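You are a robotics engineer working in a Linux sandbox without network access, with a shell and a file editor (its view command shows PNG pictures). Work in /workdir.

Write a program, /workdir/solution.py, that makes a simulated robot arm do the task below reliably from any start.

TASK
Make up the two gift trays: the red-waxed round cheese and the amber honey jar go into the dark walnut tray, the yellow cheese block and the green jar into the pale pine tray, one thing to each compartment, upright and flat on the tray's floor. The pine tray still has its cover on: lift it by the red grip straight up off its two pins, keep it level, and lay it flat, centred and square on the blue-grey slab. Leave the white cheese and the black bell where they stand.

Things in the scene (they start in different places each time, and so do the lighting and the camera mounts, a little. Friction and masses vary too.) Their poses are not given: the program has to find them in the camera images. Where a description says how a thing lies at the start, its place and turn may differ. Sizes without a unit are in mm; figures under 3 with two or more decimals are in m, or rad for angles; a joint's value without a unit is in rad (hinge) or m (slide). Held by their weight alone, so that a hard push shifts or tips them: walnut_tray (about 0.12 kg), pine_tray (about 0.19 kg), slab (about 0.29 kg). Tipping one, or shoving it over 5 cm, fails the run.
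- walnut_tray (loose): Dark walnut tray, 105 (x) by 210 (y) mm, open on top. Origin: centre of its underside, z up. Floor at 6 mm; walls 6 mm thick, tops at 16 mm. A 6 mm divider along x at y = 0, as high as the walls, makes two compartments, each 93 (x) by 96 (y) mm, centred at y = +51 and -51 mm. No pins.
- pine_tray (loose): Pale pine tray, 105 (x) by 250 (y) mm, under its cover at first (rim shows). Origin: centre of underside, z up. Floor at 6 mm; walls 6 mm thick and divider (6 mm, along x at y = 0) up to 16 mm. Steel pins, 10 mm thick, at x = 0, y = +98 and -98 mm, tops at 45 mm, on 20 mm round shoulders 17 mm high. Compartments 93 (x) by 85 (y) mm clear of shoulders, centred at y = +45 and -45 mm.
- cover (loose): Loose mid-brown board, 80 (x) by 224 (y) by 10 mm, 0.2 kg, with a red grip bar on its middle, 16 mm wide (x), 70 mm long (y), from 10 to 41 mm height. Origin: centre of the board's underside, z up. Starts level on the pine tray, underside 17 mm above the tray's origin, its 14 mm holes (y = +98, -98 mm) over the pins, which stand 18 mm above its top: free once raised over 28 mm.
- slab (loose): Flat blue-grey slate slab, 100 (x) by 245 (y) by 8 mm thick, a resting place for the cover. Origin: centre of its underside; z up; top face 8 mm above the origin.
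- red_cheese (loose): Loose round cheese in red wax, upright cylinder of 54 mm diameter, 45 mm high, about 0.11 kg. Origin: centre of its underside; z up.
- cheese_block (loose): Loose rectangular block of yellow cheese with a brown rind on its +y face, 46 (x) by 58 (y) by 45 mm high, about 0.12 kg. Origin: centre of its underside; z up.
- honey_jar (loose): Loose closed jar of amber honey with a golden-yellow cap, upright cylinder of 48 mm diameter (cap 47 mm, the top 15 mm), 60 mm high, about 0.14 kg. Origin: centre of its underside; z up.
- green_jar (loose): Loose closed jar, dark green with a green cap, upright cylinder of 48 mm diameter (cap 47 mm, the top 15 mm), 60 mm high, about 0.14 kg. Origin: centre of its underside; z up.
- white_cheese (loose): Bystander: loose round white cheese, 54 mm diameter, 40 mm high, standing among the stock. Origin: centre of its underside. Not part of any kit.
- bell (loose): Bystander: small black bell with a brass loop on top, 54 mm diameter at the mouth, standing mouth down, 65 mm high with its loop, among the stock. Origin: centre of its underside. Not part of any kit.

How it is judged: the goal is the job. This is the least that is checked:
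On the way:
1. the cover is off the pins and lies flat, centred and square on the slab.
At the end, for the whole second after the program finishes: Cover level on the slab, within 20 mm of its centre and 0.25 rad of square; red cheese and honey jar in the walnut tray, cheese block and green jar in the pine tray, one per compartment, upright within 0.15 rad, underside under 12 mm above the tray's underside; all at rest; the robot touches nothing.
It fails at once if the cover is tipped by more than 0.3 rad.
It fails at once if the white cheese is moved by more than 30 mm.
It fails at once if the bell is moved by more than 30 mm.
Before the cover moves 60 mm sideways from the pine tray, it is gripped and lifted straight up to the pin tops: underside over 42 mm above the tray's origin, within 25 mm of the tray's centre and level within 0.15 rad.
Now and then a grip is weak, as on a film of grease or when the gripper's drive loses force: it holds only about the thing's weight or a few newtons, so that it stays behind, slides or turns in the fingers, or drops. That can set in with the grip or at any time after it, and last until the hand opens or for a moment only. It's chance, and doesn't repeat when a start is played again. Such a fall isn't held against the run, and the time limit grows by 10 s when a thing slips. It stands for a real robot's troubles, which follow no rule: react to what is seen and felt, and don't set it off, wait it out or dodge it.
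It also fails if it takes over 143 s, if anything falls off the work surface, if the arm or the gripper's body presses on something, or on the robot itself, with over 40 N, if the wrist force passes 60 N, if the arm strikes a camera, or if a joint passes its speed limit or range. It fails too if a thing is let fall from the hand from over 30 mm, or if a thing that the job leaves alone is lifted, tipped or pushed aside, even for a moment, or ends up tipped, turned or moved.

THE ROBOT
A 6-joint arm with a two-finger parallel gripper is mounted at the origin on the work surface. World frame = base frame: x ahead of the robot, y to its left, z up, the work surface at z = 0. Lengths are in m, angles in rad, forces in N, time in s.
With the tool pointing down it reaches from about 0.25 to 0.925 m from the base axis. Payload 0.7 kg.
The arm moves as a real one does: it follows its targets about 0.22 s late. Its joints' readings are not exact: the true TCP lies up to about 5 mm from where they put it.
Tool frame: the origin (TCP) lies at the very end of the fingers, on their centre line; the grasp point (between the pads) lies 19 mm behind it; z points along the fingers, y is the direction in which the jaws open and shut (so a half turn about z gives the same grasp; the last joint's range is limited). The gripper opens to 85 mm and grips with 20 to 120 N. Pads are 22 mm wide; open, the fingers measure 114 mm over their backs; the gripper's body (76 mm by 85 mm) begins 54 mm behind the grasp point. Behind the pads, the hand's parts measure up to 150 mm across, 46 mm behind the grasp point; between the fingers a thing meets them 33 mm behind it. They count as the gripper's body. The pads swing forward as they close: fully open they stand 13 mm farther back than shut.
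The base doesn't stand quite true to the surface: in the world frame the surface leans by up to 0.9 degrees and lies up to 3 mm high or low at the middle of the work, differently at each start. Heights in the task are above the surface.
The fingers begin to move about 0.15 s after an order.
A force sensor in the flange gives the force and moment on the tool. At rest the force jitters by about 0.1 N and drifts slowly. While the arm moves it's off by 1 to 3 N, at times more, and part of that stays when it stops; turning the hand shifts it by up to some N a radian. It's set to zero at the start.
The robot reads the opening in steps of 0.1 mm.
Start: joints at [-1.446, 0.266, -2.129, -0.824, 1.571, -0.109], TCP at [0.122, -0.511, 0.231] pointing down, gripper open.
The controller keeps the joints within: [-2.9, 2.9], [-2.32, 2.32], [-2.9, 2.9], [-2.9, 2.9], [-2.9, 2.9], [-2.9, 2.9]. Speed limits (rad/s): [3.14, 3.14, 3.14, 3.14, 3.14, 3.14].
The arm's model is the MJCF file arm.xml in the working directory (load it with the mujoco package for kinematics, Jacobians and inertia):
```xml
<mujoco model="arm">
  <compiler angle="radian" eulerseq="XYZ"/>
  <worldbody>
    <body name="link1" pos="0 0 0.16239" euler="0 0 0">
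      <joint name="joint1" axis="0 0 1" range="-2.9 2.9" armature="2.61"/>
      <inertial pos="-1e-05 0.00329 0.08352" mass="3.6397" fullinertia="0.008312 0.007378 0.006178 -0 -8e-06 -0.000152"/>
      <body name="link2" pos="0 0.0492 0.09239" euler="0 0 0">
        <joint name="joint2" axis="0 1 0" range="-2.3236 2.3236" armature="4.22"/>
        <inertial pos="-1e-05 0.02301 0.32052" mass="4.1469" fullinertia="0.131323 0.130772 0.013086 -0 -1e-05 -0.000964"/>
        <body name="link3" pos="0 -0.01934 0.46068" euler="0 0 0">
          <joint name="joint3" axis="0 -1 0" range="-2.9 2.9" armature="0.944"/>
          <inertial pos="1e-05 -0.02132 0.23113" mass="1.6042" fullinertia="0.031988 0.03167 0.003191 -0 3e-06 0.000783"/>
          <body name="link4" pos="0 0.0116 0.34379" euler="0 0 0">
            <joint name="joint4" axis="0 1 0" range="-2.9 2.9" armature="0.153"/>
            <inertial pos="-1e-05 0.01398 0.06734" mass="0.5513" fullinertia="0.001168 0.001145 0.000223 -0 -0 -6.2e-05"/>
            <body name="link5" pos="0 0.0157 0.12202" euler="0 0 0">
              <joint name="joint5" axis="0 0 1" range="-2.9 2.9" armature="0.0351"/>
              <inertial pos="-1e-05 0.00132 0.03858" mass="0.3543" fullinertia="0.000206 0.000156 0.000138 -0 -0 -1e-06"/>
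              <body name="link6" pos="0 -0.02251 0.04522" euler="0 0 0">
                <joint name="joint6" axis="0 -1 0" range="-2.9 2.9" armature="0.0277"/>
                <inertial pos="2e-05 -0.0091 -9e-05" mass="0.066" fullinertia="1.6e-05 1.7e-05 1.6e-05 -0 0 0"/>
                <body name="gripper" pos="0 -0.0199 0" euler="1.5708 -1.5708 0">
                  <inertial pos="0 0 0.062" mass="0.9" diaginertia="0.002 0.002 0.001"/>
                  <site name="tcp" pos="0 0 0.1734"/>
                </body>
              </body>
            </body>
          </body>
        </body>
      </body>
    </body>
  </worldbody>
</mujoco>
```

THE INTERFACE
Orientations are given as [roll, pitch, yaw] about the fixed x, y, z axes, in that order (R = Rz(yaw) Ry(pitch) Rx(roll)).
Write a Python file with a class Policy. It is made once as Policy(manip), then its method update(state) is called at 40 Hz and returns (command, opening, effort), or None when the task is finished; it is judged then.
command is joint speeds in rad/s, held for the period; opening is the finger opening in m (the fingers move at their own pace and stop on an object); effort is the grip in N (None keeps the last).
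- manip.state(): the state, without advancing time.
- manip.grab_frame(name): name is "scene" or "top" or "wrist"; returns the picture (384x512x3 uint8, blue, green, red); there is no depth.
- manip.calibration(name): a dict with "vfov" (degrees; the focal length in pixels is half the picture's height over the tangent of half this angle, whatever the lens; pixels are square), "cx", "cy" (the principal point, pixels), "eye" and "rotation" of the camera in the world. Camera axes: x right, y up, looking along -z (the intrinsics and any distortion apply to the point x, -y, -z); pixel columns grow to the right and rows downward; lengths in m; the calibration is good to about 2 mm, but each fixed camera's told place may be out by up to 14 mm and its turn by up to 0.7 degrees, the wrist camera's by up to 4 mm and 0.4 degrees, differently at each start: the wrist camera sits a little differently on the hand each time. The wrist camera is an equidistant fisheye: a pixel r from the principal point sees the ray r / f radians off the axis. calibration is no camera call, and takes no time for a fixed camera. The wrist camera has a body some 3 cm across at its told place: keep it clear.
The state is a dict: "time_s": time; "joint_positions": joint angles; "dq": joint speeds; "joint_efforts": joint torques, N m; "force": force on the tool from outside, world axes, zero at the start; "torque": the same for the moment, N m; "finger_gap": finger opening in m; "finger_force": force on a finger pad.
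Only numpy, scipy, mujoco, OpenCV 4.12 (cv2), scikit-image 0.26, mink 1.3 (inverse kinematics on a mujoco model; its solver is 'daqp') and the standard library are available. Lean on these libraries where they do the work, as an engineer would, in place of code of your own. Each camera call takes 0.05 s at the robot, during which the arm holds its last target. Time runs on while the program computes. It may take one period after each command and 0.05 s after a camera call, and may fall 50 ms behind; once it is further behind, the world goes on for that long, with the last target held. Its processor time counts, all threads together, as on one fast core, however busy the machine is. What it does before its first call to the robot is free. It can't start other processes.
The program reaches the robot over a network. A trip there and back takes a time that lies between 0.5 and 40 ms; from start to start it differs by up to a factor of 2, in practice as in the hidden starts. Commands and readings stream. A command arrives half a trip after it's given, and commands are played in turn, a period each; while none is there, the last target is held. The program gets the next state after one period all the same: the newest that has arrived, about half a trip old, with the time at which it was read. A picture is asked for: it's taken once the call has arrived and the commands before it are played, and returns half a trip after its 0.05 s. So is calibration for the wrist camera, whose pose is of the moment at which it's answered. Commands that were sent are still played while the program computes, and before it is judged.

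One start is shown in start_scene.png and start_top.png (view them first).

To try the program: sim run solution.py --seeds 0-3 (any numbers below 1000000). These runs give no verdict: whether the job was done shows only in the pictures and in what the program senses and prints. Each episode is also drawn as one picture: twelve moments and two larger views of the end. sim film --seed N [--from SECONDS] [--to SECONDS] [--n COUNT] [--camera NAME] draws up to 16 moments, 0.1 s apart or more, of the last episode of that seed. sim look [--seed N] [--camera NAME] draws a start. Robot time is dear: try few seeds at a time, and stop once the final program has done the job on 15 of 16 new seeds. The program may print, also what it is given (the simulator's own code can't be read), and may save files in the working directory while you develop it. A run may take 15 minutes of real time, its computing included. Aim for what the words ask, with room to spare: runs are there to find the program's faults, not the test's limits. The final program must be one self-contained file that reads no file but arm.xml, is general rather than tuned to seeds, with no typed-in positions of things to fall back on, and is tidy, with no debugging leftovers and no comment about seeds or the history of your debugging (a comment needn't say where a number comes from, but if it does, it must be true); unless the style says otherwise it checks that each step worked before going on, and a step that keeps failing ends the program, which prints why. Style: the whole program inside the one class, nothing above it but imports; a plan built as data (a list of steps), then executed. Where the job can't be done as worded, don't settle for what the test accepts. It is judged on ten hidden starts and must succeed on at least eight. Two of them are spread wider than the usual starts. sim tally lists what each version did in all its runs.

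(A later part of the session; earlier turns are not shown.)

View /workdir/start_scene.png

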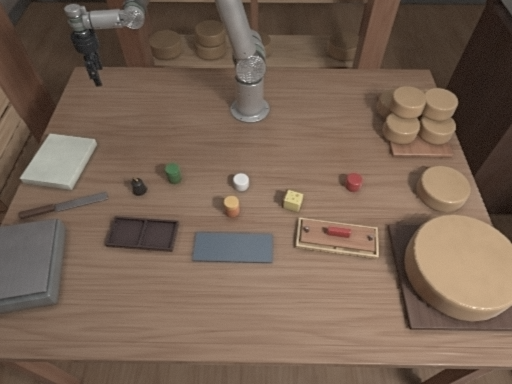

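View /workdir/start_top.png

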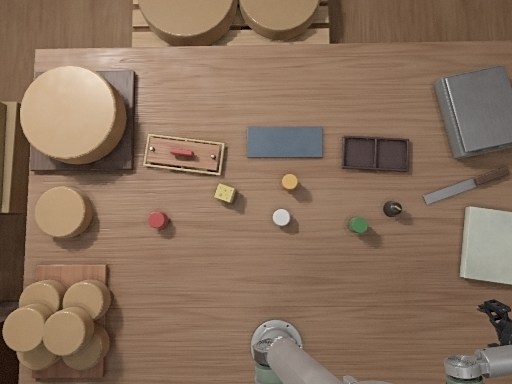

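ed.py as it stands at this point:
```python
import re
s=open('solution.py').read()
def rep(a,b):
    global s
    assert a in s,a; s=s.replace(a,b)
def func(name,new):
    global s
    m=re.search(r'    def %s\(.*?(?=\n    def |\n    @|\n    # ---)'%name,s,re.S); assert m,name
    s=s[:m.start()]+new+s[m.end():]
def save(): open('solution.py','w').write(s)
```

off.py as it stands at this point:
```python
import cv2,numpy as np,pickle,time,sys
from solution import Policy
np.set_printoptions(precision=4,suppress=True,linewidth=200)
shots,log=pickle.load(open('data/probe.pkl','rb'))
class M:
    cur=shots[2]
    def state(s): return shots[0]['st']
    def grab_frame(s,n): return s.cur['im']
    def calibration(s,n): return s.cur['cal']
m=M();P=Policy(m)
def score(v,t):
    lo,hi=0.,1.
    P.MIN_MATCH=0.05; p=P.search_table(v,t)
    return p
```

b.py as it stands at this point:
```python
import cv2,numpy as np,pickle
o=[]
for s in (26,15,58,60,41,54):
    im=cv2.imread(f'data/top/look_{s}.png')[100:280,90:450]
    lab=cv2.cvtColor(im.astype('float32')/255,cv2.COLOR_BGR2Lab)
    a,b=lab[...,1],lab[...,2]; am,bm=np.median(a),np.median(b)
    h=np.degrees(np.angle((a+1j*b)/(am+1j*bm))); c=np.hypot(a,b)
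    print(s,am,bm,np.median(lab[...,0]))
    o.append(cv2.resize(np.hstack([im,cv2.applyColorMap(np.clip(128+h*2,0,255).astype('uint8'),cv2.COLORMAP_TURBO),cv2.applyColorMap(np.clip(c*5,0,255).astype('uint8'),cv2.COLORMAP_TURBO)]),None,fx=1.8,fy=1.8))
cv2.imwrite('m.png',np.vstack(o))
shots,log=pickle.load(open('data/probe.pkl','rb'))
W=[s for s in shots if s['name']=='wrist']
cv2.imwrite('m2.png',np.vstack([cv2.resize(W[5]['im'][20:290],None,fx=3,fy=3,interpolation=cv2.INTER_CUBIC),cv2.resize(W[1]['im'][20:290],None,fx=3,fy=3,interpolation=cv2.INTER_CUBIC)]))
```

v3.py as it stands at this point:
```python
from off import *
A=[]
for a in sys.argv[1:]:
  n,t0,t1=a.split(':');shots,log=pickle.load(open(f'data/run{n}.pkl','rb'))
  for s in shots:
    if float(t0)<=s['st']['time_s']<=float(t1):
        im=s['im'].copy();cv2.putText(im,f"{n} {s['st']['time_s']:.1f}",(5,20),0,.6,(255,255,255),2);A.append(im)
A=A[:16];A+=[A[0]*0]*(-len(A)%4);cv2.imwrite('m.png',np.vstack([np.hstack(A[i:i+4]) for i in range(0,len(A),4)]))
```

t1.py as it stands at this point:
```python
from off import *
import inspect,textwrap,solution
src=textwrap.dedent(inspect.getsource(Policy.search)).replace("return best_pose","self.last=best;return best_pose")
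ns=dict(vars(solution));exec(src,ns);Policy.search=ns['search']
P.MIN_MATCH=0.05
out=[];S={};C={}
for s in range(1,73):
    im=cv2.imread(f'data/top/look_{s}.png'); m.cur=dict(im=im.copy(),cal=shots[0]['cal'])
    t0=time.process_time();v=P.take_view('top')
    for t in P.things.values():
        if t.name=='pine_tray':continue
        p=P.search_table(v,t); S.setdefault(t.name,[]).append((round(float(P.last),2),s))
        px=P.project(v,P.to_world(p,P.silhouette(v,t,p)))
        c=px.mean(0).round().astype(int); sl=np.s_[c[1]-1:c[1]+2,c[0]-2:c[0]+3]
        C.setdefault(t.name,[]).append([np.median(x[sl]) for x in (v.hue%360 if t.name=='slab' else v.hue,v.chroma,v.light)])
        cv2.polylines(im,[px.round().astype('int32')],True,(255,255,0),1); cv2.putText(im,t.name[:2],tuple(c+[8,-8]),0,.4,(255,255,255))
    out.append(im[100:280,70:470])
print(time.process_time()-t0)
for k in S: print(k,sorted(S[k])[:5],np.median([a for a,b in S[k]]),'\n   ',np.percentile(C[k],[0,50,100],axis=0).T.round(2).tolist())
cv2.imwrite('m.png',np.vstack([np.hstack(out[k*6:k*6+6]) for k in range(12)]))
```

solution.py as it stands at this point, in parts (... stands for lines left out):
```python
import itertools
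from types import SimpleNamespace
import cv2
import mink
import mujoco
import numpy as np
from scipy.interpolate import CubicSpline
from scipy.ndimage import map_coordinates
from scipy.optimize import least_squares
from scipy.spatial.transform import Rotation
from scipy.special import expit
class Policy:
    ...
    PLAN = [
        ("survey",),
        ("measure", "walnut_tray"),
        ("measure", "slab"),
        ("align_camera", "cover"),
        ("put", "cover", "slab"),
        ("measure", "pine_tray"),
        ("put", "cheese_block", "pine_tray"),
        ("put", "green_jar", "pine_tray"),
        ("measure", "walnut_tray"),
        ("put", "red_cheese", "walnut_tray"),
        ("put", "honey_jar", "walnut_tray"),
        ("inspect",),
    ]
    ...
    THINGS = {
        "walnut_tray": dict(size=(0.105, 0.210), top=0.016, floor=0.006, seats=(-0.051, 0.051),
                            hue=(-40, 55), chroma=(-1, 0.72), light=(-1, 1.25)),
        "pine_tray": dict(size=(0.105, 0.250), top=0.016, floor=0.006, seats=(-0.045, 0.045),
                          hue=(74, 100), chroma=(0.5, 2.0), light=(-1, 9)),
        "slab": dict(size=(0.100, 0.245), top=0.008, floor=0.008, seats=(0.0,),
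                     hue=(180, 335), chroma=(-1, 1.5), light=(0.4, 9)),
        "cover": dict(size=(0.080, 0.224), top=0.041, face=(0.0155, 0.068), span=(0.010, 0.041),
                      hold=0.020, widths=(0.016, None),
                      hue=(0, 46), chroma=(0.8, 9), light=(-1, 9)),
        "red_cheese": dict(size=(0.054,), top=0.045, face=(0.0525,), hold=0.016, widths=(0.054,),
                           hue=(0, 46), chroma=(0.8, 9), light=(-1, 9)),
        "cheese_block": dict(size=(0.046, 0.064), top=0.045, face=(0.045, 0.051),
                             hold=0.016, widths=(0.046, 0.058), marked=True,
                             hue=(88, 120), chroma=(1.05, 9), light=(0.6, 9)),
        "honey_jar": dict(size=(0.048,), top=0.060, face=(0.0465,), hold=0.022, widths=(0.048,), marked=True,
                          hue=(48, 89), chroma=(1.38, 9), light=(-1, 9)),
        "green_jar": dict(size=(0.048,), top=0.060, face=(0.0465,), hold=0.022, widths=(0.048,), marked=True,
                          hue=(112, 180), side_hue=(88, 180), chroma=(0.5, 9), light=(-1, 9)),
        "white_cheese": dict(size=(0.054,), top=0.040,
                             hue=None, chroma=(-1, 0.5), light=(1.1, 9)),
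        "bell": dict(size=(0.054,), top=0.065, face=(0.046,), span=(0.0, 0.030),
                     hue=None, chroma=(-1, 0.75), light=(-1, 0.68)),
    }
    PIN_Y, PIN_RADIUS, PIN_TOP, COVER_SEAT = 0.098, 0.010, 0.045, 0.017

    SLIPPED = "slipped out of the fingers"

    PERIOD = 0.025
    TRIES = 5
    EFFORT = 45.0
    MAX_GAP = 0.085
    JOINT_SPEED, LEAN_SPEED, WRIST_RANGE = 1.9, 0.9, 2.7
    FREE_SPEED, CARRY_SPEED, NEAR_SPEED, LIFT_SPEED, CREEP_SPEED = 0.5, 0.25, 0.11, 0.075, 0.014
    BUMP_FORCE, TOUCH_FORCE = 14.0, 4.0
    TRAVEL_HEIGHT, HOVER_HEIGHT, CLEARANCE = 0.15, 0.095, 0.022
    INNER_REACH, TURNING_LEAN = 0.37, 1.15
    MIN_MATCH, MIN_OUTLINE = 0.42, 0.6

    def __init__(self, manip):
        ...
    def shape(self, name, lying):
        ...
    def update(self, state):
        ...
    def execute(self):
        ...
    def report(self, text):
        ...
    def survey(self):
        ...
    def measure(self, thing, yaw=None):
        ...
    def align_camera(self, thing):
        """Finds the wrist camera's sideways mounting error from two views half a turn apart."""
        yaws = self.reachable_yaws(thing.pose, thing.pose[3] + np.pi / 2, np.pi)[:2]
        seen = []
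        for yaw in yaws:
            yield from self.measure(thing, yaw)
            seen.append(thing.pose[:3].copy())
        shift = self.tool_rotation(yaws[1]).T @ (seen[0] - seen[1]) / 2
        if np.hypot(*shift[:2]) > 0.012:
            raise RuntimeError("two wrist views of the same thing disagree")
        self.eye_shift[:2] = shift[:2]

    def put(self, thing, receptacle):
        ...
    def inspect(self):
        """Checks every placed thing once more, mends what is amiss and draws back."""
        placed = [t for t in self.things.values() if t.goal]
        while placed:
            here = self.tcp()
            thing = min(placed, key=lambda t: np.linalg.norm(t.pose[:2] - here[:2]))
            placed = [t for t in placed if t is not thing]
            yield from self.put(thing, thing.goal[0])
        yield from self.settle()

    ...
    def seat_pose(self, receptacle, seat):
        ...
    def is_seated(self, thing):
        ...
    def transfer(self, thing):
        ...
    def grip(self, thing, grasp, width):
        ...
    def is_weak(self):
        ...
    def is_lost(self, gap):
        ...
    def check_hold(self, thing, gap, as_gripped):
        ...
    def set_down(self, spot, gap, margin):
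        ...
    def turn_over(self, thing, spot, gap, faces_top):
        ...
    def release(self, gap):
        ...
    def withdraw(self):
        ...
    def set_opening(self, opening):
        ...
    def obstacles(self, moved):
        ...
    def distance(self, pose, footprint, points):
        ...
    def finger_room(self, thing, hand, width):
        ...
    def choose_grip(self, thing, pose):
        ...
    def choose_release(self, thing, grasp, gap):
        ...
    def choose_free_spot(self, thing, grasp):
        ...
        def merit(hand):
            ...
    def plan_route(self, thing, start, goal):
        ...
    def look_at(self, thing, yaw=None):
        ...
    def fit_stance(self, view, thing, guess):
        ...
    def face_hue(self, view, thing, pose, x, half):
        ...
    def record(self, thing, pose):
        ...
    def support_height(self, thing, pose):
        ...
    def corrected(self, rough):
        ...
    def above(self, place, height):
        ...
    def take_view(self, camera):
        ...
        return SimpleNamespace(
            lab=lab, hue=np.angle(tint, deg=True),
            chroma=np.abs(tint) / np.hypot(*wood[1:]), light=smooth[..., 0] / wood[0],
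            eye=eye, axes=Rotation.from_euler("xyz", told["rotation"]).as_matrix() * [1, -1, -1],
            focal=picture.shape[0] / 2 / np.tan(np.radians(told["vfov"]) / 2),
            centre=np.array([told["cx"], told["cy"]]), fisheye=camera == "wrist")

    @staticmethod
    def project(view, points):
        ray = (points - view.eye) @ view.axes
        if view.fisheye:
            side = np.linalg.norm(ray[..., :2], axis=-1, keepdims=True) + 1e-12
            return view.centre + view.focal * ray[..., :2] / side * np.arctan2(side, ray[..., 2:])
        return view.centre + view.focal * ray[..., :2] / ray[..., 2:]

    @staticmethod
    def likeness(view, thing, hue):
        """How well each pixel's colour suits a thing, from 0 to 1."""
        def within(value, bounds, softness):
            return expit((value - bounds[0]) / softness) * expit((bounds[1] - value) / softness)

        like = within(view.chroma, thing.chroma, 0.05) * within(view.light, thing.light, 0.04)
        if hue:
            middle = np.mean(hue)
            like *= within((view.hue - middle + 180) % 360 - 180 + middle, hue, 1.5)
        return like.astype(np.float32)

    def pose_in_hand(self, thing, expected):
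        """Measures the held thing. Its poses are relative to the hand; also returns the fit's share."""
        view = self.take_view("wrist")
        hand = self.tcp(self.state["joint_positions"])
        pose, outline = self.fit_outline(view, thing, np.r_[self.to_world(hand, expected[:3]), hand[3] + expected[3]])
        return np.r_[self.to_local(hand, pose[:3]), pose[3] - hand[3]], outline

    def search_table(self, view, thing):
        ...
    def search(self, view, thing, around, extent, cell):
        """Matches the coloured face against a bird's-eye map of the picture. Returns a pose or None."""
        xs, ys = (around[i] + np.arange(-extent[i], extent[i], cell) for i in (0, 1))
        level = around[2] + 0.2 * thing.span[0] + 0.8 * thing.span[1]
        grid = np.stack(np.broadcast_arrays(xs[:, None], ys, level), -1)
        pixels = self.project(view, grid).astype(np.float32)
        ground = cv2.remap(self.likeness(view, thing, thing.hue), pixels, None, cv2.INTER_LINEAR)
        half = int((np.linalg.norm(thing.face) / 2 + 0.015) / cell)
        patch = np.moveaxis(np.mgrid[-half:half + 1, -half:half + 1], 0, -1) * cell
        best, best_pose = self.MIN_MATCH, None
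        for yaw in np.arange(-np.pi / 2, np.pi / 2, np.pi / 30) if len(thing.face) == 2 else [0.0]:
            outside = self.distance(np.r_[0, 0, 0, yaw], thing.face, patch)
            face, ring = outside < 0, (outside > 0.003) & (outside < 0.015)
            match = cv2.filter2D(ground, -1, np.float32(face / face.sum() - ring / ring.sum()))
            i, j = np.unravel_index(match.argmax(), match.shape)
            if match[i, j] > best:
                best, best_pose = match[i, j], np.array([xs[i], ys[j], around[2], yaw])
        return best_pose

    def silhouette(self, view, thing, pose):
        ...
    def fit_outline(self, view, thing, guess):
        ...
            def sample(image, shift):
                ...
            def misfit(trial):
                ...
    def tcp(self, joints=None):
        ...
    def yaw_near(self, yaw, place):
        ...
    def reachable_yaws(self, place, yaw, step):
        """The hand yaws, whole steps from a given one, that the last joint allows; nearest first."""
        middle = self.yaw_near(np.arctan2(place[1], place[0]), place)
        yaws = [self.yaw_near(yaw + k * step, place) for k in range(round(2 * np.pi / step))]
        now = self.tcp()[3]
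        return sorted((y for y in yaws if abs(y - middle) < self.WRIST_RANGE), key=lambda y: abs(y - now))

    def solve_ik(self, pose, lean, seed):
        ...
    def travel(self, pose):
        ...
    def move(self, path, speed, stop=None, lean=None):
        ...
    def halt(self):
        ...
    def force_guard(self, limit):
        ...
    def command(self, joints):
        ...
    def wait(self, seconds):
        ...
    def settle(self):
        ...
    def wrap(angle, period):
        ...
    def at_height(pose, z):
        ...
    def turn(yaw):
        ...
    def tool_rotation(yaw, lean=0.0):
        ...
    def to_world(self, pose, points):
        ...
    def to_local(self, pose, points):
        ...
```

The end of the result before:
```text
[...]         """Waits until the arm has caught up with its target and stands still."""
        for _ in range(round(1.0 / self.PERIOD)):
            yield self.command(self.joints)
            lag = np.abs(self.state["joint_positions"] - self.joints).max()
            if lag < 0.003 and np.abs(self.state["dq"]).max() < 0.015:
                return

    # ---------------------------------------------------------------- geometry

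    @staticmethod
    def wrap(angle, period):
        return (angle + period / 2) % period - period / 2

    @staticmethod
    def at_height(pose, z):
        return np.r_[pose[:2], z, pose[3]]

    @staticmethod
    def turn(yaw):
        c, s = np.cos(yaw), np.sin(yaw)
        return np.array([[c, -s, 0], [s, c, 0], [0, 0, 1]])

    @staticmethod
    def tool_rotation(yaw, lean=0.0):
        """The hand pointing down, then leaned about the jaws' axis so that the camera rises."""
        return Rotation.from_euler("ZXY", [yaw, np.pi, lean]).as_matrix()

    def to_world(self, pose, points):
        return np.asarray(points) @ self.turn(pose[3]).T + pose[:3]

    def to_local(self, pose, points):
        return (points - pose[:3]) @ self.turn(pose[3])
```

```bash
cd /workdir; python3 - <<'E'
from ed import *
func('yaw_near','''    @staticmethod
    def bearing(place):
        """The hand's yaw over a place with the last joint at zero; the arm runs beside the base axis."""
        return np.arctan2(place[1], place[0]) - np.arcsin(0.054 / np.linalg.norm(place[:2]))

    def yaw_near(self, yaw, place):
        """The same heading, within half a turn of the bearing."""
        return self.bearing(place) + self.wrap(yaw - self.bearing(place), 2 * np.pi)
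''')
rep("middle = self.yaw_near(np.arctan2(place[1], place[0]), place)","middle = self.bearing(place)")
rep("1.9, 0.9, 2.7","1.9, 0.9, 2.6")
rep("thing.pose[3] + np.pi / 2, np.pi)[:2]","self.bearing(thing.pose) + np.pi / 2, np.pi)")
rep("""        pose, outline = self.fit_outline(view, thing, np.r_[self.to_world(hand, expected[:3]), hand[3] + expected[3]])
""","""        guess = np.r_[self.to_world(hand, expected[:3]), hand[3] + expected[3]]
        pose, outline = self.fit_outline(view, thing, guess)
""")
rep("mends what is amiss and draws back.","and mends what is amiss.")
rep('once more, and mends','once more and mends')
save()
E
cat > t6.py <<'E'
from off import *
import inspect,textwrap,solution
src=textwrap.dedent(inspect.getsource(Policy.search)).replace("    return best_pose","    self.last=best;self.ground=(xs,ys);return best_pose").replace("        i, j = np.un","        if self.ex is not None: match[np.hypot(xs[:,None]-self.ex[0],ys-self.ex[1])<max(.05,max(thing.face)*.7)]=0\n        i, j = np.un")
ns=dict(vars(solution));exec(src,ns);Policy.search=ns['search']
P.MIN_MATCH=0.01;rng=np.random.default_rng(0)
for mode in sys.argv[1:]:
  S={}
  for s in range(1,73):
    im=cv2.imread(f'data/top/look_{s}.png')
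    if mode=='hard': im=np.clip(255*(im/255*rng.uniform(.7,1.25)*rng.uniform(.96,1.04,3))**rng.uniform(.85,1.2),0,255).astype('uint8')
    m.cur=dict(im=im,cal=shots[0]['cal']);v=P.take_view('top')
    for t in P.things.values():
        if t.name=='pine_tray':continue
        P.ex=None;p=P.search_table(v,t);a=P.last;P.ex=p;P.search_table(v,t)
        S.setdefault(t.name,[]).append((round(float(a-P.last),2),round(float(a),2),s))
  for k in S: print(mode,k,'margin',sorted(S[k])[:3],'min score',sorted(x[1] for x in S[k])[:3])
E
python3 t6.py plain > o1 & python3 t6.py hard > o2 &
cat > t7.py <<'E'
from off import *
for n in range(1,8):
  shots,log=pickle.load(open(f'data/run{n}.pkl','rb'));m.cur=dict(cal=W0) if 0 else m.cur
  P=Policy(m);m.cur=shots[0];next(P.survey(),None);o=[]
  for s in shots[1:]:
    if s['name']!='wrist' or not s['fits'] or s['st']['finger_force']>1: continue
    nm,g,r=s['fits'][0];m.cur=s;P.eye_shift=s['shift'];P.joints=s['q'];P.record(P.things[nm],r[0].copy());v=P.take_view('wrist')
    for b in ('bell','white_cheese'):
        t=P.things[b];px=P.project(v,t.pose[:3])
        if np.linalg.norm(t.pose[:2]-v.eye[:2])<.13 and 30<px[1]<200:
            g=P.search(v,t,t.pose,(.06,.06),.002)
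            if g is not None: p,q=P.fit_outline(v,t,g);o.append((b[0],round(1000*np.linalg.norm(g[:2]-t.pose[:2]))))
  print(n,o)
E
python3 t7.py; wait; cat o1 o2
```

```text
1 [('b', 21)]
2 [('w', 0), ('b', 14), ('b', 16)]
3 [('b', 8)]
4 [('w', 3)]
5 []
6 []
7 [('w', 0), ('b', 8), ('b', 9), ('b', 22)]
plain walnut_tray margin [(0.4, 0.94, 61), (0.4, 0.95, 41), (0.43, 0.94, 3)] min score [0.62, 0.85, 0.86]
plain slab margin [(0.12, 0.84, 26), (0.13, 0.83, 15), (0.13, 0.9, 28)] min score [0.81, 0.83, 0.83]
plain cover margin [(0.15, 0.65, 51), (0.17, 0.66, 20), (0.17, 0.68, 31)] min score [0.65, 0.66, 0.68]
plain red_cheese margin [(0.19, 0.69, 44), (0.2, 0.67, 65), (0.24, 0.78, 57)] min score [0.67, 0.69, 0.76]
plain cheese_block margin [(0.72, 0.79, 54), (0.76, 0.82, 63), (0.76, 0.91, 18)] min score [0.79, 0.82, 0.83]
plain honey_jar margin [(0.47, 0.74, 24), (0.51, 0.77, 43), (0.51, 0.9, 34)] min score [0.68, 0.68, 0.7]
plain green_jar margin [(0.78, 0.79, 67), (0.81, 0.82, 37), (0.84, 0.85, 51)] min score [0.79, 0.82, 0.85]
plain white_cheese margin [(0.28, 0.89, 60), (0.28, 0.9, 69), (0.29, 0.94, 68)] min score [0.86, 0.87, 0.87]
plain bell margin [(0.02, 0.6, 46), (0.05, 0.58, 10), (0.05, 0.59, 54)] min score [0.58, 0.58, 0.59]
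hard walnut_tray margin [(0.0, 0.01, 23), (0.0, 0.01, 38), (0.01, 0.03, 14)] min score [0.01, 0.01, 0.03]
hard slab margin [(0.15, 0.91, 45), (0.17, 0.91, 18), (0.19, 0.89, 54)] min score [0.35, 0.74, 0.76]
hard cover margin [(0.02, 0.4, 19), (0.03, 0.54, 31), (0.04, 0.54, 7)] min score [0.4, 0.47, 0.48]
hard red_cheese margin [(0.01, 0.57, 44), (0.02, 0.56, 35), (0.03, 0.57, 32)] min score [0.43, 0.48, 0.56]
hard cheese_block margin [(0.0, 0.01, 19), (0.05, 0.06, 52), (0.09, 0.1, 24)] min score [0.01, 0.06, 0.1]
hard honey_jar margin [(0.0, 0.38, 65), (0.01, 0.86, 52), (0.03, 0.75, 24)] min score [0.32, 0.32, 0.38]
hard green_jar margin [(0.32, 0.96, 3), (0.36, 0.89, 23), (0.44, 0.73, 67)] min score [0.73, 0.81, 0.82]
hard white_cheese margin [(0.01, 0.56, 60), (0.02, 0.49, 23), (0.02, 0.58, 19)] min score [0.49, 0.52, 0.53]
hard bell margin [(0.01, 0.57, 46), (0.02, 0.47, 54), (0.08, 0.65, 6)] min score [0.47, 0.54, 0.57]
```

```bash
cd /workdir; cat > t8.py <<'E'
from off import *
A=[]
for s in (46,10,54,26,15,28,40,60):
    im=cv2.imread(f'data/top/look_{s}.png');m.cur=dict(im=im,cal=shots[0]['cal']);v=P.take_view('top')
    L=[cv2.cvtColor((P.likeness(v,P.things[n],P.things[n].hue)*255).astype('uint8'),8) for n in('bell','slab')]
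    t=P.things['bell'];p=P.search_table(v,t);c=P.project(v,p[:3]+[0,0,.024]).round().astype(int)
    z=cv2.resize(im[c[1]-22:c[1]+23,c[0]-22:c[0]+23],(225,225),interpolation=cv2.INTER_CUBIC);cv2.circle(z,(112,112),42,(255,255,0))
    A.append(np.hstack([x[65:290,30:500] for x in [im]+L]+[z]))
cv2.imwrite('m.png',np.vstack(A))
E
python3 t8.py
```

View /workdir/m.png

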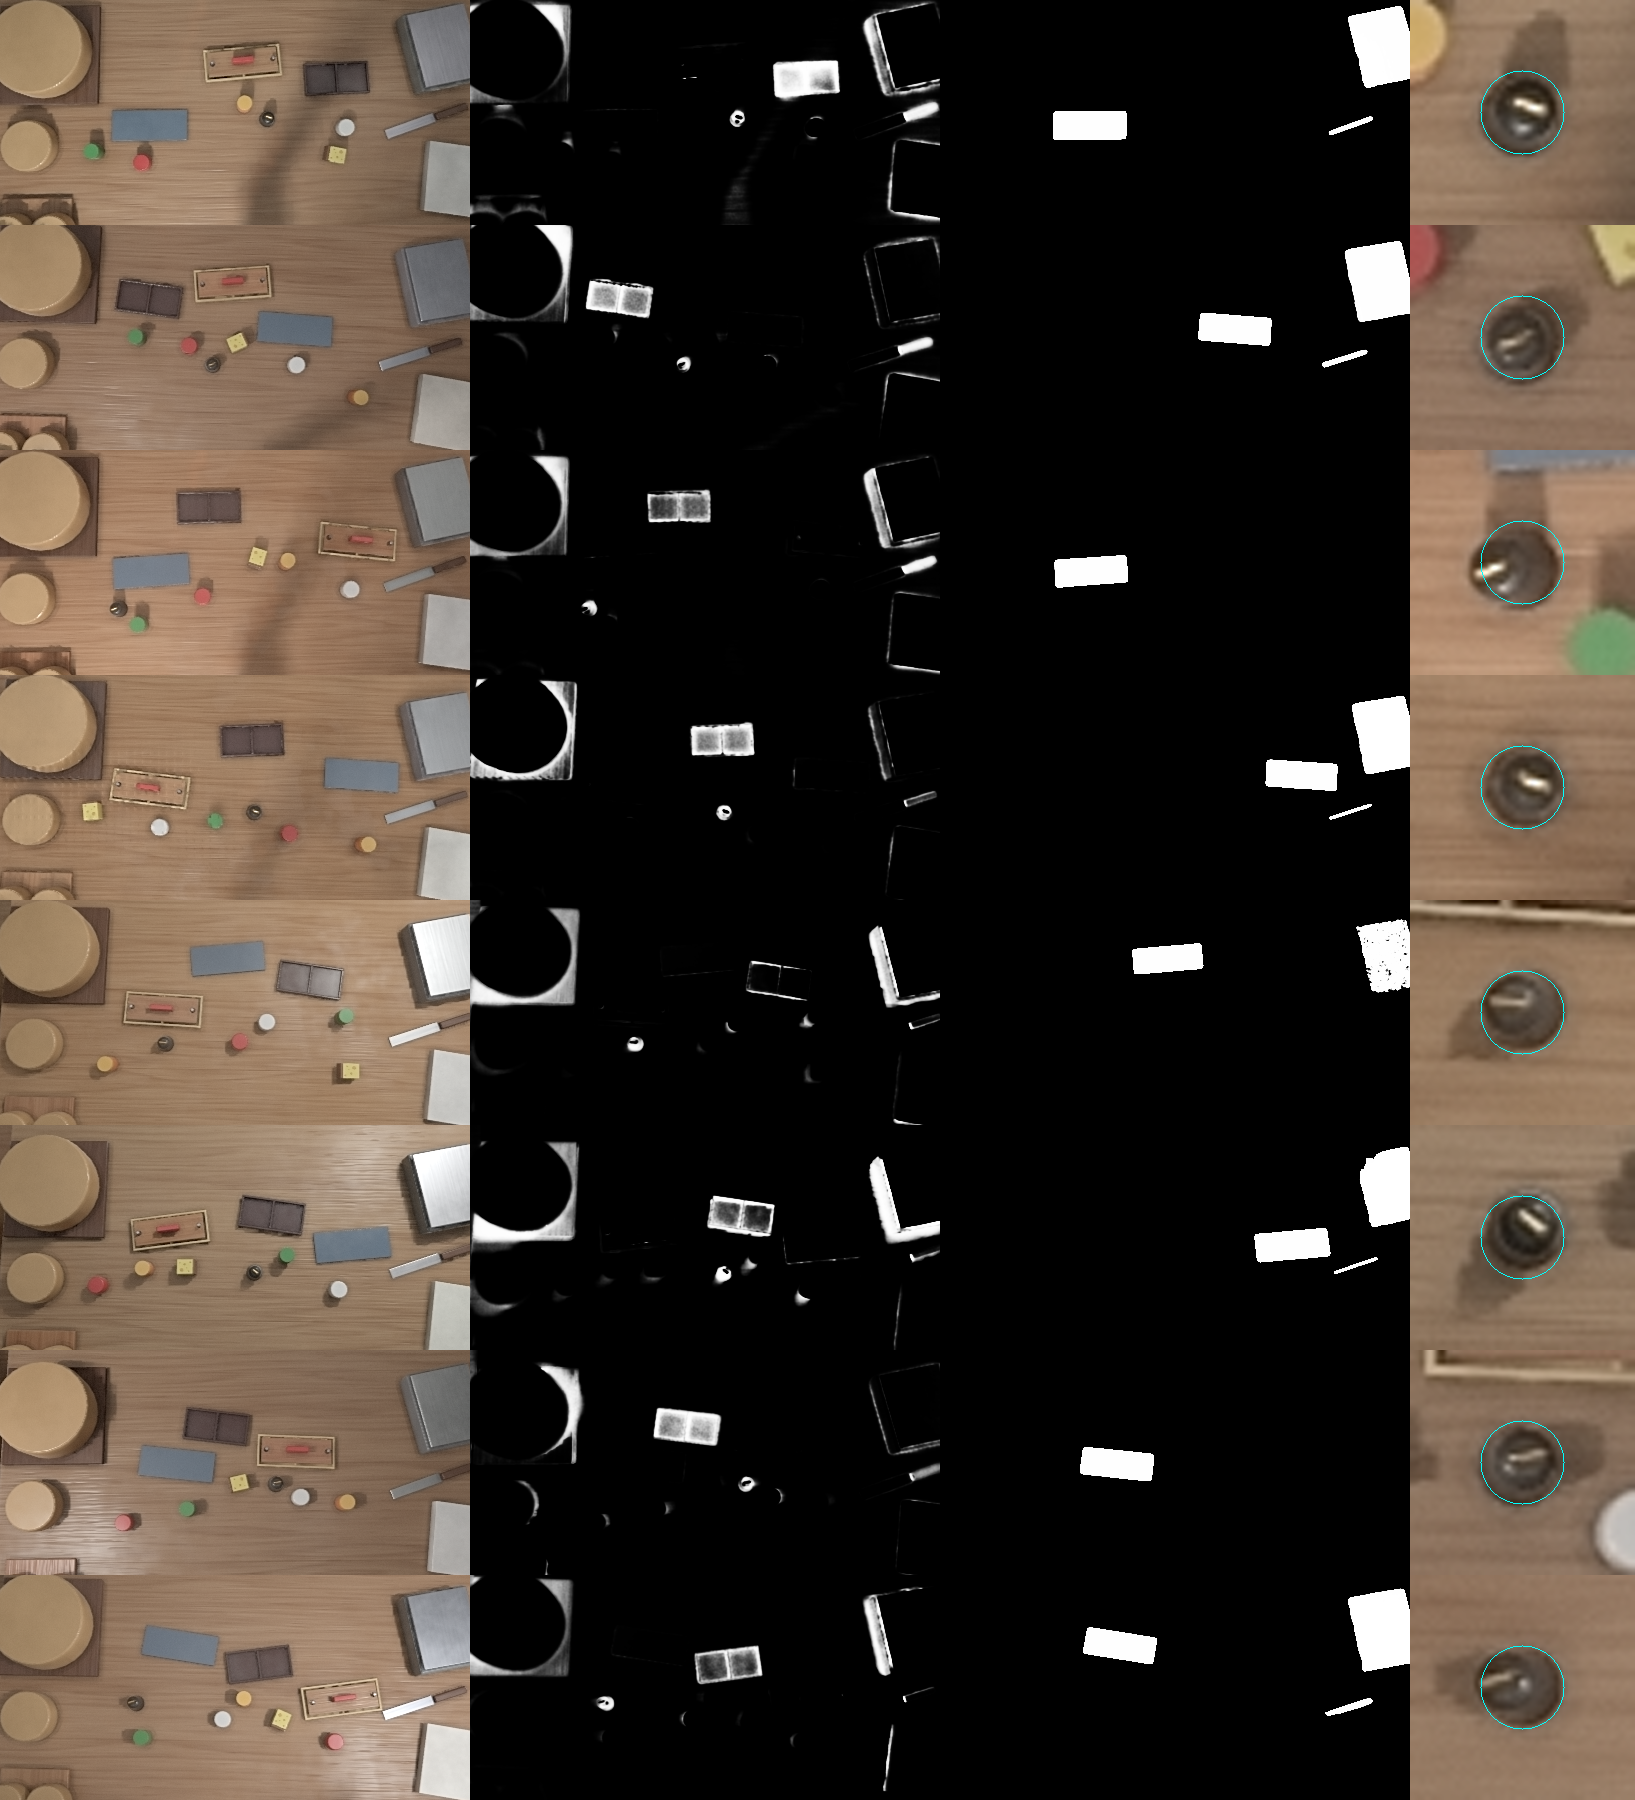

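```bash
cd /workdir; python3 - <<'E'
from ed import *
rep("""        xs, ys = (around[i] + np.arange(-extent[i], extent[i], cell) for i in (0, 1))
""","""        half = int((np.linalg.norm(thing.face) / 2 + 0.015) / cell)
        xs, ys = (around[i] + np.arange(-extent[i], extent[i], cell) for i in (0, 1))
""")
rep("""        half = int((np.linalg.norm(thing.face) / 2 + 0.015) / cell)
        patch""","""        ground = cv2.morphologyEx(ground, cv2.MORPH_CLOSE, np.ones((5, 5)))
        patch""")
rep("""            match = cv2.filter2D(ground, -1, np.float32(face / face.sum() - ring / ring.sum()))
""","""            kernel = np.float32(face / face.sum() - 1.5 * ring / ring.sum())
            match = cv2.filter2D(ground, -1, kernel, borderType=cv2.BORDER_REPLICATE)
""")
rep("hue=(0, 46), chroma=(0.8, 9)","hue=(0, 40), side_hue=(0, 46), chroma=(0.8, 9)")
rep("face=(0.046,), span=(0.0, 0.030),\n                     hue=None, chroma=(-1, 0.75), light=(-1, 0.68)","face=(0.048,), span=(0.0, 0.030),\n                     hue=None, chroma=(-1, 0.8), light=(-1, 0.7)")
save()
E
sed -i 's/uniform(.96,1.04,3)/uniform(.98,1.02,3)/' t6.py; python3 t6.py plain > o1 & python3 t6.py hard > o2; wait; cat o1 o2
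```

```text
plain walnut_tray margin [(0.44, 0.83, 22), (0.5, 0.91, 57), (0.54, 0.92, 56)] min score [0.64, 0.83, 0.85]
plain slab margin [(0.36, 0.84, 26), (0.42, 0.86, 4), (0.42, 0.88, 10)] min score [0.81, 0.83, 0.83]
plain cover margin [(0.44, 0.76, 31), (0.45, 0.78, 51), (0.47, 0.83, 23)] min score [0.76, 0.78, 0.8]
plain red_cheese margin [(0.38, 0.74, 65), (0.4, 0.79, 44), (0.42, 0.83, 3)] min score [0.74, 0.79, 0.83]
plain cheese_block margin [(0.71, 0.79, 54), (0.75, 0.89, 18), (0.76, 0.82, 63)] min score [0.79, 0.79, 0.81]
plain honey_jar margin [(0.43, 0.61, 24), (0.51, 0.62, 39), (0.56, 0.71, 20)] min score [0.61, 0.62, 0.66]
plain green_jar margin [(0.68, 0.69, 67), (0.73, 0.74, 37), (0.77, 0.78, 51)] min score [0.69, 0.74, 0.78]
plain white_cheese margin [(0.37, 0.89, 60), (0.38, 0.9, 69), (0.4, 0.89, 19)] min score [0.86, 0.87, 0.87]
plain bell margin [(0.19, 0.7, 65), (0.22, 0.6, 2), (0.23, 0.76, 12)] min score [0.6, 0.64, 0.66]
hard walnut_tray margin [(0.01, 0.03, 23), (0.39, 0.46, 38), (0.4, 0.78, 44)] min score [0.03, 0.46, 0.73]
hard slab margin [(0.38, 0.84, 60), (0.38, 0.86, 8), (0.39, 0.86, 23)] min score [0.7, 0.81, 0.82]
hard cover margin [(0.35, 0.69, 61), (0.37, 0.7, 31), (0.41, 0.73, 55)] min score [0.69, 0.7, 0.73]
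hard red_cheese margin [(0.29, 0.69, 44), (0.39, 0.78, 35), (0.4, 0.81, 32)] min score [0.69, 0.78, 0.8]
hard cheese_block margin [(0.36, 0.37, 19), (0.44, 0.88, 67), (0.45, 0.49, 52)] min score [0.37, 0.49, 0.51]
hard honey_jar margin [(0.34, 0.94, 19), (0.35, 0.56, 24), (0.37, 0.77, 52)] min score [0.5, 0.56, 0.63]
hard green_jar margin [(0.59, 0.64, 67), (0.73, 0.79, 68), (0.76, 0.77, 37)] min score [0.64, 0.77, 0.77]
hard white_cheese margin [(0.3, 0.81, 60), (0.35, 0.79, 23), (0.36, 0.87, 30)] min score [0.79, 0.81, 0.81]
hard bell margin [(0.06, 0.62, 49), (0.07, 0.55, 2), (0.08, 0.67, 65)] min score [0.54, 0.55, 0.62]
```

```bash
cd /workdir; cat > t9.py <<'E'
from off import *
import inspect,textwrap,solution
src=textwrap.dedent(inspect.getsource(Policy.search)).replace("return best_pose","self.last=best;return best_pose")
ns=dict(vars(solution));exec(src,ns);Policy.search=ns['search'];P.MIN_MATCH=.01;S={}
for n in range(9):
  shots,log=pickle.load(open(f'data/run{n}.pkl','rb'))
  for s in shots:
    if s['name']!='wrist' or not s['fits'] or s['st']['finger_force']>1: continue
    nm,g,r=s['fits'][0];m.cur=s;P.eye_shift=s['shift'];P.joints=s['q'];v=P.take_view('wrist')
    p=P.search(v,P.things[nm],g,(.15,.15),.002);S.setdefault(nm,[]).append((round(float(P.last),2),n,round(s['st']['time_s']),round(1000*np.linalg.norm(p[:2]-r[0][:2]))))
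for k in S: print(k,sorted(S[k])[:5],max(x[3] for x in S[k]))
E
python3 t9.py
cat > drop.txt <<'E'

Rec=Policy
class Policy(Rec):
    def __init__(s,manip):
        Rec.__init__(s,manip); s.done=set(); s.at=None
        s.rng=np.random.default_rng(int(abs(manip.calibration('top')['eye'][0])*1e7))
        s.which=set(s.rng.choice(['red_cheese','cheese_block','honey_jar','green_jar'],2,replace=False))
    def plan_route(s,thing,*a):
        if thing.name in s.which and thing.name not in s.done:
            s.done.add(thing.name); s.at=s.state['time_s']+s.rng.uniform(1.6,3.3); s.g=s.state['finger_gap']; print('   will drop',thing.name,s.at)
        return Rec.plan_route(s,thing,*a)
    def update(s,st):
        r=Rec.update(s,st)
        if r and s.at and s.at<st['time_s']<s.at+0.25: return r[0],s.g+0.003,r[2]
        return r
E
cat solution.py wrap.txt drop.txt > drop.py; sim run drop.py --seeds 9-11 | grep -v "touch True"
```

```text
walnut_tray [(0.93, 6, 5, 1), (0.93, 7, 4, 1), (0.94, 5, 5, 2), (0.95, 0, 5, 1), (0.95, 3, 4, 2)] 2
slab [(0.91, 7, 7, 2), (0.92, 0, 7, 1), (0.92, 5, 6, 3), (0.94, 3, 6, 1), (0.94, 4, 6, 4)] 4
cover [(0.96, 6, 39, 1), (0.97, 0, 14, 1), (0.97, 0, 144, 1), (0.97, 1, 9, 0), (0.97, 1, 12, 1)] 2
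pine_tray [(0.71, 0, 28, 3), (0.76, 6, 42, 1), (0.82, 2, 27, 1), (0.85, 4, 26, 1), (0.88, 1, 27, 1)] 3
cheese_block [(0.93, 6, 44, 0), (0.94, 0, 43, 2), (0.94, 0, 104, 1), (0.94, 2, 29, 0), (0.94, 2, 83, 0)] 2
green_jar [(0.66, 5, 48, 23), (0.8, 5, 51, 2), (0.99, 5, 52, 1), (1.0, 0, 45, 2), (1.0, 0, 56, 0)] 23
red_cheese [(0.85, 6, 98, 1), (0.87, 5, 78, 2), (0.87, 5, 79, 2), (0.89, 6, 92, 1), (0.89, 6, 92, 1)] 5
honey_jar [(0.62, 8, 28, 5), (0.89, 7, 104, 2), (0.98, 0, 87, 1), (0.98, 7, 117, 1), (0.99, 1, 68, 1)] 5
seed 9: ran (142.68 s, 6.67 s of it while the program computed)
  peaks (forces smoothed over 0.04 s; joint_speed as a share of its limit): {'wrist_N': 20.26, 'joint_speed': 0.59}
  printed:
    [ 24.3 s] cover is in place, 2 mm off centre
    [ 36.2 s] cheese_block: was loose in the fingers and was set down
    [ 37.3 s]    fit cheese_block [ 0.3503  0.3562 -0.0011 -0.6934] q=1.00 ly=False up=True was [ 0.35   0.357  0.003 -0.694]
    [ 49.9 s]    fit cheese_block [ 0.5328 -0.0246  0.0033  0.1456] q=1.00 ly=False up=True was [ 0.531 -0.024  0.006  0.13 ]
    [ 49.9 s] cheese_block is in place, 3 mm off centre
    [ 62.8 s] green_jar is in place, 2 mm off centre
       will drop red_cheese 72.57225681741537
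    [ 73.3 s]    touch False dz=44.0
    [ 74.6 s] red_cheese: slipped out of the fingers
    [ 77.1 s]    fit red_cheese [0.4892 0.3282 0.0057 4.781 ] q=0.92 ly=True up=False was [0.481 0.299 0.008 0.563]
    [ 93.8 s] red_cheese: was not upright and was turned
    [ 95.0 s]    fit red_cheese [ 0.3188 -0.1895 -0.0027  0.2632] q=0.95 ly=False up=True was [ 0.325 -0.178 -0.     4.212]
    [109.0 s]    fit red_cheese [ 0.4823  0.3013  0.0024 -0.2944] q=0.99 ly=False up=True was [0.481 0.301 0.008 0.884]
    [109.0 s] red_cheese is in place, 1 mm off centre
       will drop honey_jar 115.67550206368101
    [116.9 s]    touch False dz=49.4
    [118.1 s] honey_jar: slipped out of the fingers
    [122.9 s]    fit honey_jar [0.3777 0.3796 0.0012 0.0948] q=1.00 ly=False up=True was [ 0.458  0.405  0.008 -0.062]
    [133.7 s]    fit honey_jar [ 0.4882  0.4048  0.0026 -0.0262] q=1.00 ly=False up=True was [ 0.487  0.403  0.008 -0.943]
    [133.7 s] honey_jar is in place, 2 mm off centre
    [135.0 s]    fit honey_jar [0.4883 0.4043 0.0022 0.0047] q=1.00 ly=False up=True was [ 0.488  0.405  0.008 -0.026]
    [135.0 s] honey_jar is in place, 2 mm off centre
    [136.4 s]    fit red_cheese [ 0.487   0.3011  0.0014 -0.0774] q=1.00 ly=False up=True was [ 0.482  0.301  0.008 -0.294]
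    [136.4 s] red_cheese is in place, 1 mm off centre
    [138.1 s]    fit cheese_block [ 0.5327 -0.0251  0.0023  0.1514] q=1.00 ly=False up=True was [ 0.533 -0.025  0.006  0.146]
    [138.1 s] cheese_block is in place, 3 mm off centre
    [139.5 s] green_jar is in place, 2 mm off centre
    [141.0 s] cover is in place, 2 mm off centre
    [141.3 s] finished: the cover is on the slab and both trays are made up
    shift [-0.00018876 -0.00108008  0.        ]
    saved 10
seed 10: ran (118.32 s, 5.79 s of it while the program computed)
  peaks (forces smoothed over 0.04 s; joint_speed as a share of its limit): {'wrist_N': 9.67, 'joint_speed': 0.58}
  printed:
    [ 23.2 s] cover is in place, 2 mm off centre
       will drop cheese_block 32.84455681406623
    [ 34.2 s]    touch False dz=66.7
    [ 35.4 s] cheese_block: slipped out of the fingers
    [ 41.1 s]    fit cheese_block [ 0.5779  0.0297 -0.0012  0.8165] q=1.00 ly=False up=True was [0.662 0.033 0.003 0.186]
    [ 52.3 s]    fit cheese_block [7.009e-01 6.390e-02 6.000e-04 1.159e-01] q=1.00 ly=False up=True was [0.699 0.063 0.003 0.11 ]
    [ 52.3 s] cheese_block is in place, 2 mm off centre
       will drop green_jar 60.26934307574847
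    [ 61.6 s]    touch False dz=65.6
    [ 62.7 s] green_jar: slipped out of the fingers
    [ 67.8 s]    fit green_jar [ 0.6298 -0.0219 -0.0024 -0.0126] q=0.99 ly=False up=True was [ 0.684 -0.025  0.003 -0.039]
    [ 78.4 s]    fit green_jar [ 0.7112 -0.0268  0.0014 -0.0054] q=1.00 ly=False up=True was [ 0.71  -0.027  0.002 -0.077]
    [ 78.4 s] green_jar is in place, 2 mm off centre
    [ 92.6 s] red_cheese is in place, 1 mm off centre
    [109.5 s] honey_jar is in place, 3 mm off centre
    [110.8 s] honey_jar is in place, 2 mm off centre
    [112.1 s] red_cheese is in place, 0 mm off centre
    [113.6 s]    fit cheese_block [7.008e-01 6.350e-02 6.000e-04 1.201e-01] q=0.99 ly=False up=True was [0.701 0.064 0.003 0.116]
    [113.6 s] cheese_block is in place, 2 mm off centre
    [115.0 s]    fit green_jar [ 0.7114 -0.027   0.0024  0.1125] q=1.00 ly=False up=True was [ 0.711 -0.027  0.002 -0.005]
    [115.0 s] green_jar is in place, 2 mm off centre
    [116.5 s] cover is in place, 2 mm off centre
    [116.8 s] finished: the cover is on the slab and both trays are made up
    shift [0.00227852 0.00351051 0.        ]
    saved 9
seed 11: ran (153.75 s, 7.14 s of it while the program computed)
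  peaks (forces smoothed over 0.04 s; joint_speed as a share of its limit): {'wrist_N': 27.88, 'joint_speed': 0.59}
  printed:
    [ 23.0 s] cover is in place, 1 mm off centre
    [ 32.6 s]    touch False dz=-8.0
    [ 33.8 s] cheese_block: was loose in the fingers and was set down
    [ 34.9 s]    fit cheese_block [ 0.5066  0.0023 -0.0041  0.0622] q=1.00 ly=False up=True was [ 0.505  0.002 -0.004  0.059]
    [ 46.7 s]    fit cheese_block [ 0.631   0.1962 -0.0028 -0.0983] q=0.99 ly=False up=True was [ 0.631  0.196  0.001 -0.105]
    [ 46.7 s] cheese_block is in place, 1 mm off centre
       will drop green_jar 54.377177180792245
    [ 55.7 s]    touch False dz=71.6
    [ 56.8 s] green_jar: slipped out of the fingers
    [ 60.6 s]    fit green_jar [ 0.5122  0.1159 -0.0058  1.4504] q=0.86 ly=True up=False was [ 0.512  0.123 -0.005  0.302]
    [ 75.8 s] green_jar: was not upright and was turned
    [ 77.0 s]    fit green_jar [ 0.3693  0.0489 -0.0067 -1.3766] q=0.99 ly=False up=True was [ 0.364  0.073 -0.004  1.77 ]
    [ 89.4 s]    fit green_jar [ 0.6413  0.2864 -0.0007 -0.0082] q=1.00 ly=False up=True was [ 6.400e-01  2.850e-01  1.000e-03 -1.655e+00]
    [ 89.4 s] green_jar is in place, 2 mm off centre
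    [103.4 s] red_cheese is in place, 1 mm off centre
       will drop honey_jar 110.76427516514191
    [111.5 s]    touch False dz=44.0
    [112.7 s] honey_jar: slipped out of the fingers
    [116.6 s]    fit honey_jar [ 0.4727 -0.3001  0.0104  4.4143] q=0.83 ly=True up=False was [ 4.840e-01 -2.780e-01  1.000e-03 -1.528e+00]
    [129.1 s]    touch False dz=-8.0
    [132.7 s] honey_jar: was not upright and was turned
    [133.8 s]    fit honey_jar [ 0.3361 -0.16   -0.0065 -1.5056] q=1.00 ly=False up=True was [ 0.325 -0.177 -0.005  4.212]
    [145.0 s]    fit honey_jar [ 0.4858 -0.2793  0.0034  0.0711] q=1.00 ly=False up=True was [ 4.850e-01 -2.780e-01  1.000e-03 -1.114e+00]
    [145.0 s] honey_jar is in place, 2 mm off centre
    [146.0 s]    fit honey_jar [ 0.4863 -0.2798  0.0027  0.0101] q=1.00 ly=False up=True was [ 0.486 -0.279  0.001  0.071]
    [146.0 s] honey_jar is in place, 3 mm off centre
    [147.3 s] red_cheese is in place, 2 mm off centre
    [149.1 s] cover is in place, 1 mm off centre
    [150.8 s]    fit cheese_block [ 0.6312  0.196  -0.0027 -0.1065] q=0.97 ly=False up=True was [ 0.631  0.196  0.001 -0.098]
    [150.8 s] cheese_block is in place, 1 mm off centre
    [152.2 s]    fit green_jar [ 0.6416  0.2858 -0.0011 -0.0072] q=1.00 ly=False up=True was [ 0.641  0.286  0.001 -0.008]
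    [152.2 s] green_jar is in place, 2 mm off centre
    [152.3 s] finished: the cover is on the slab and both trays are made up
    shift [ 0.00374023 -0.00131852  0.        ]
    saved 11
seed 9 drawn, picture: /workdir/pics/film_13_9.png
seed 10 drawn, picture: /workdir/pics/film_13_10.png
seed 11 drawn, picture: /workdir/pics/film_13_11.png
3 run
```

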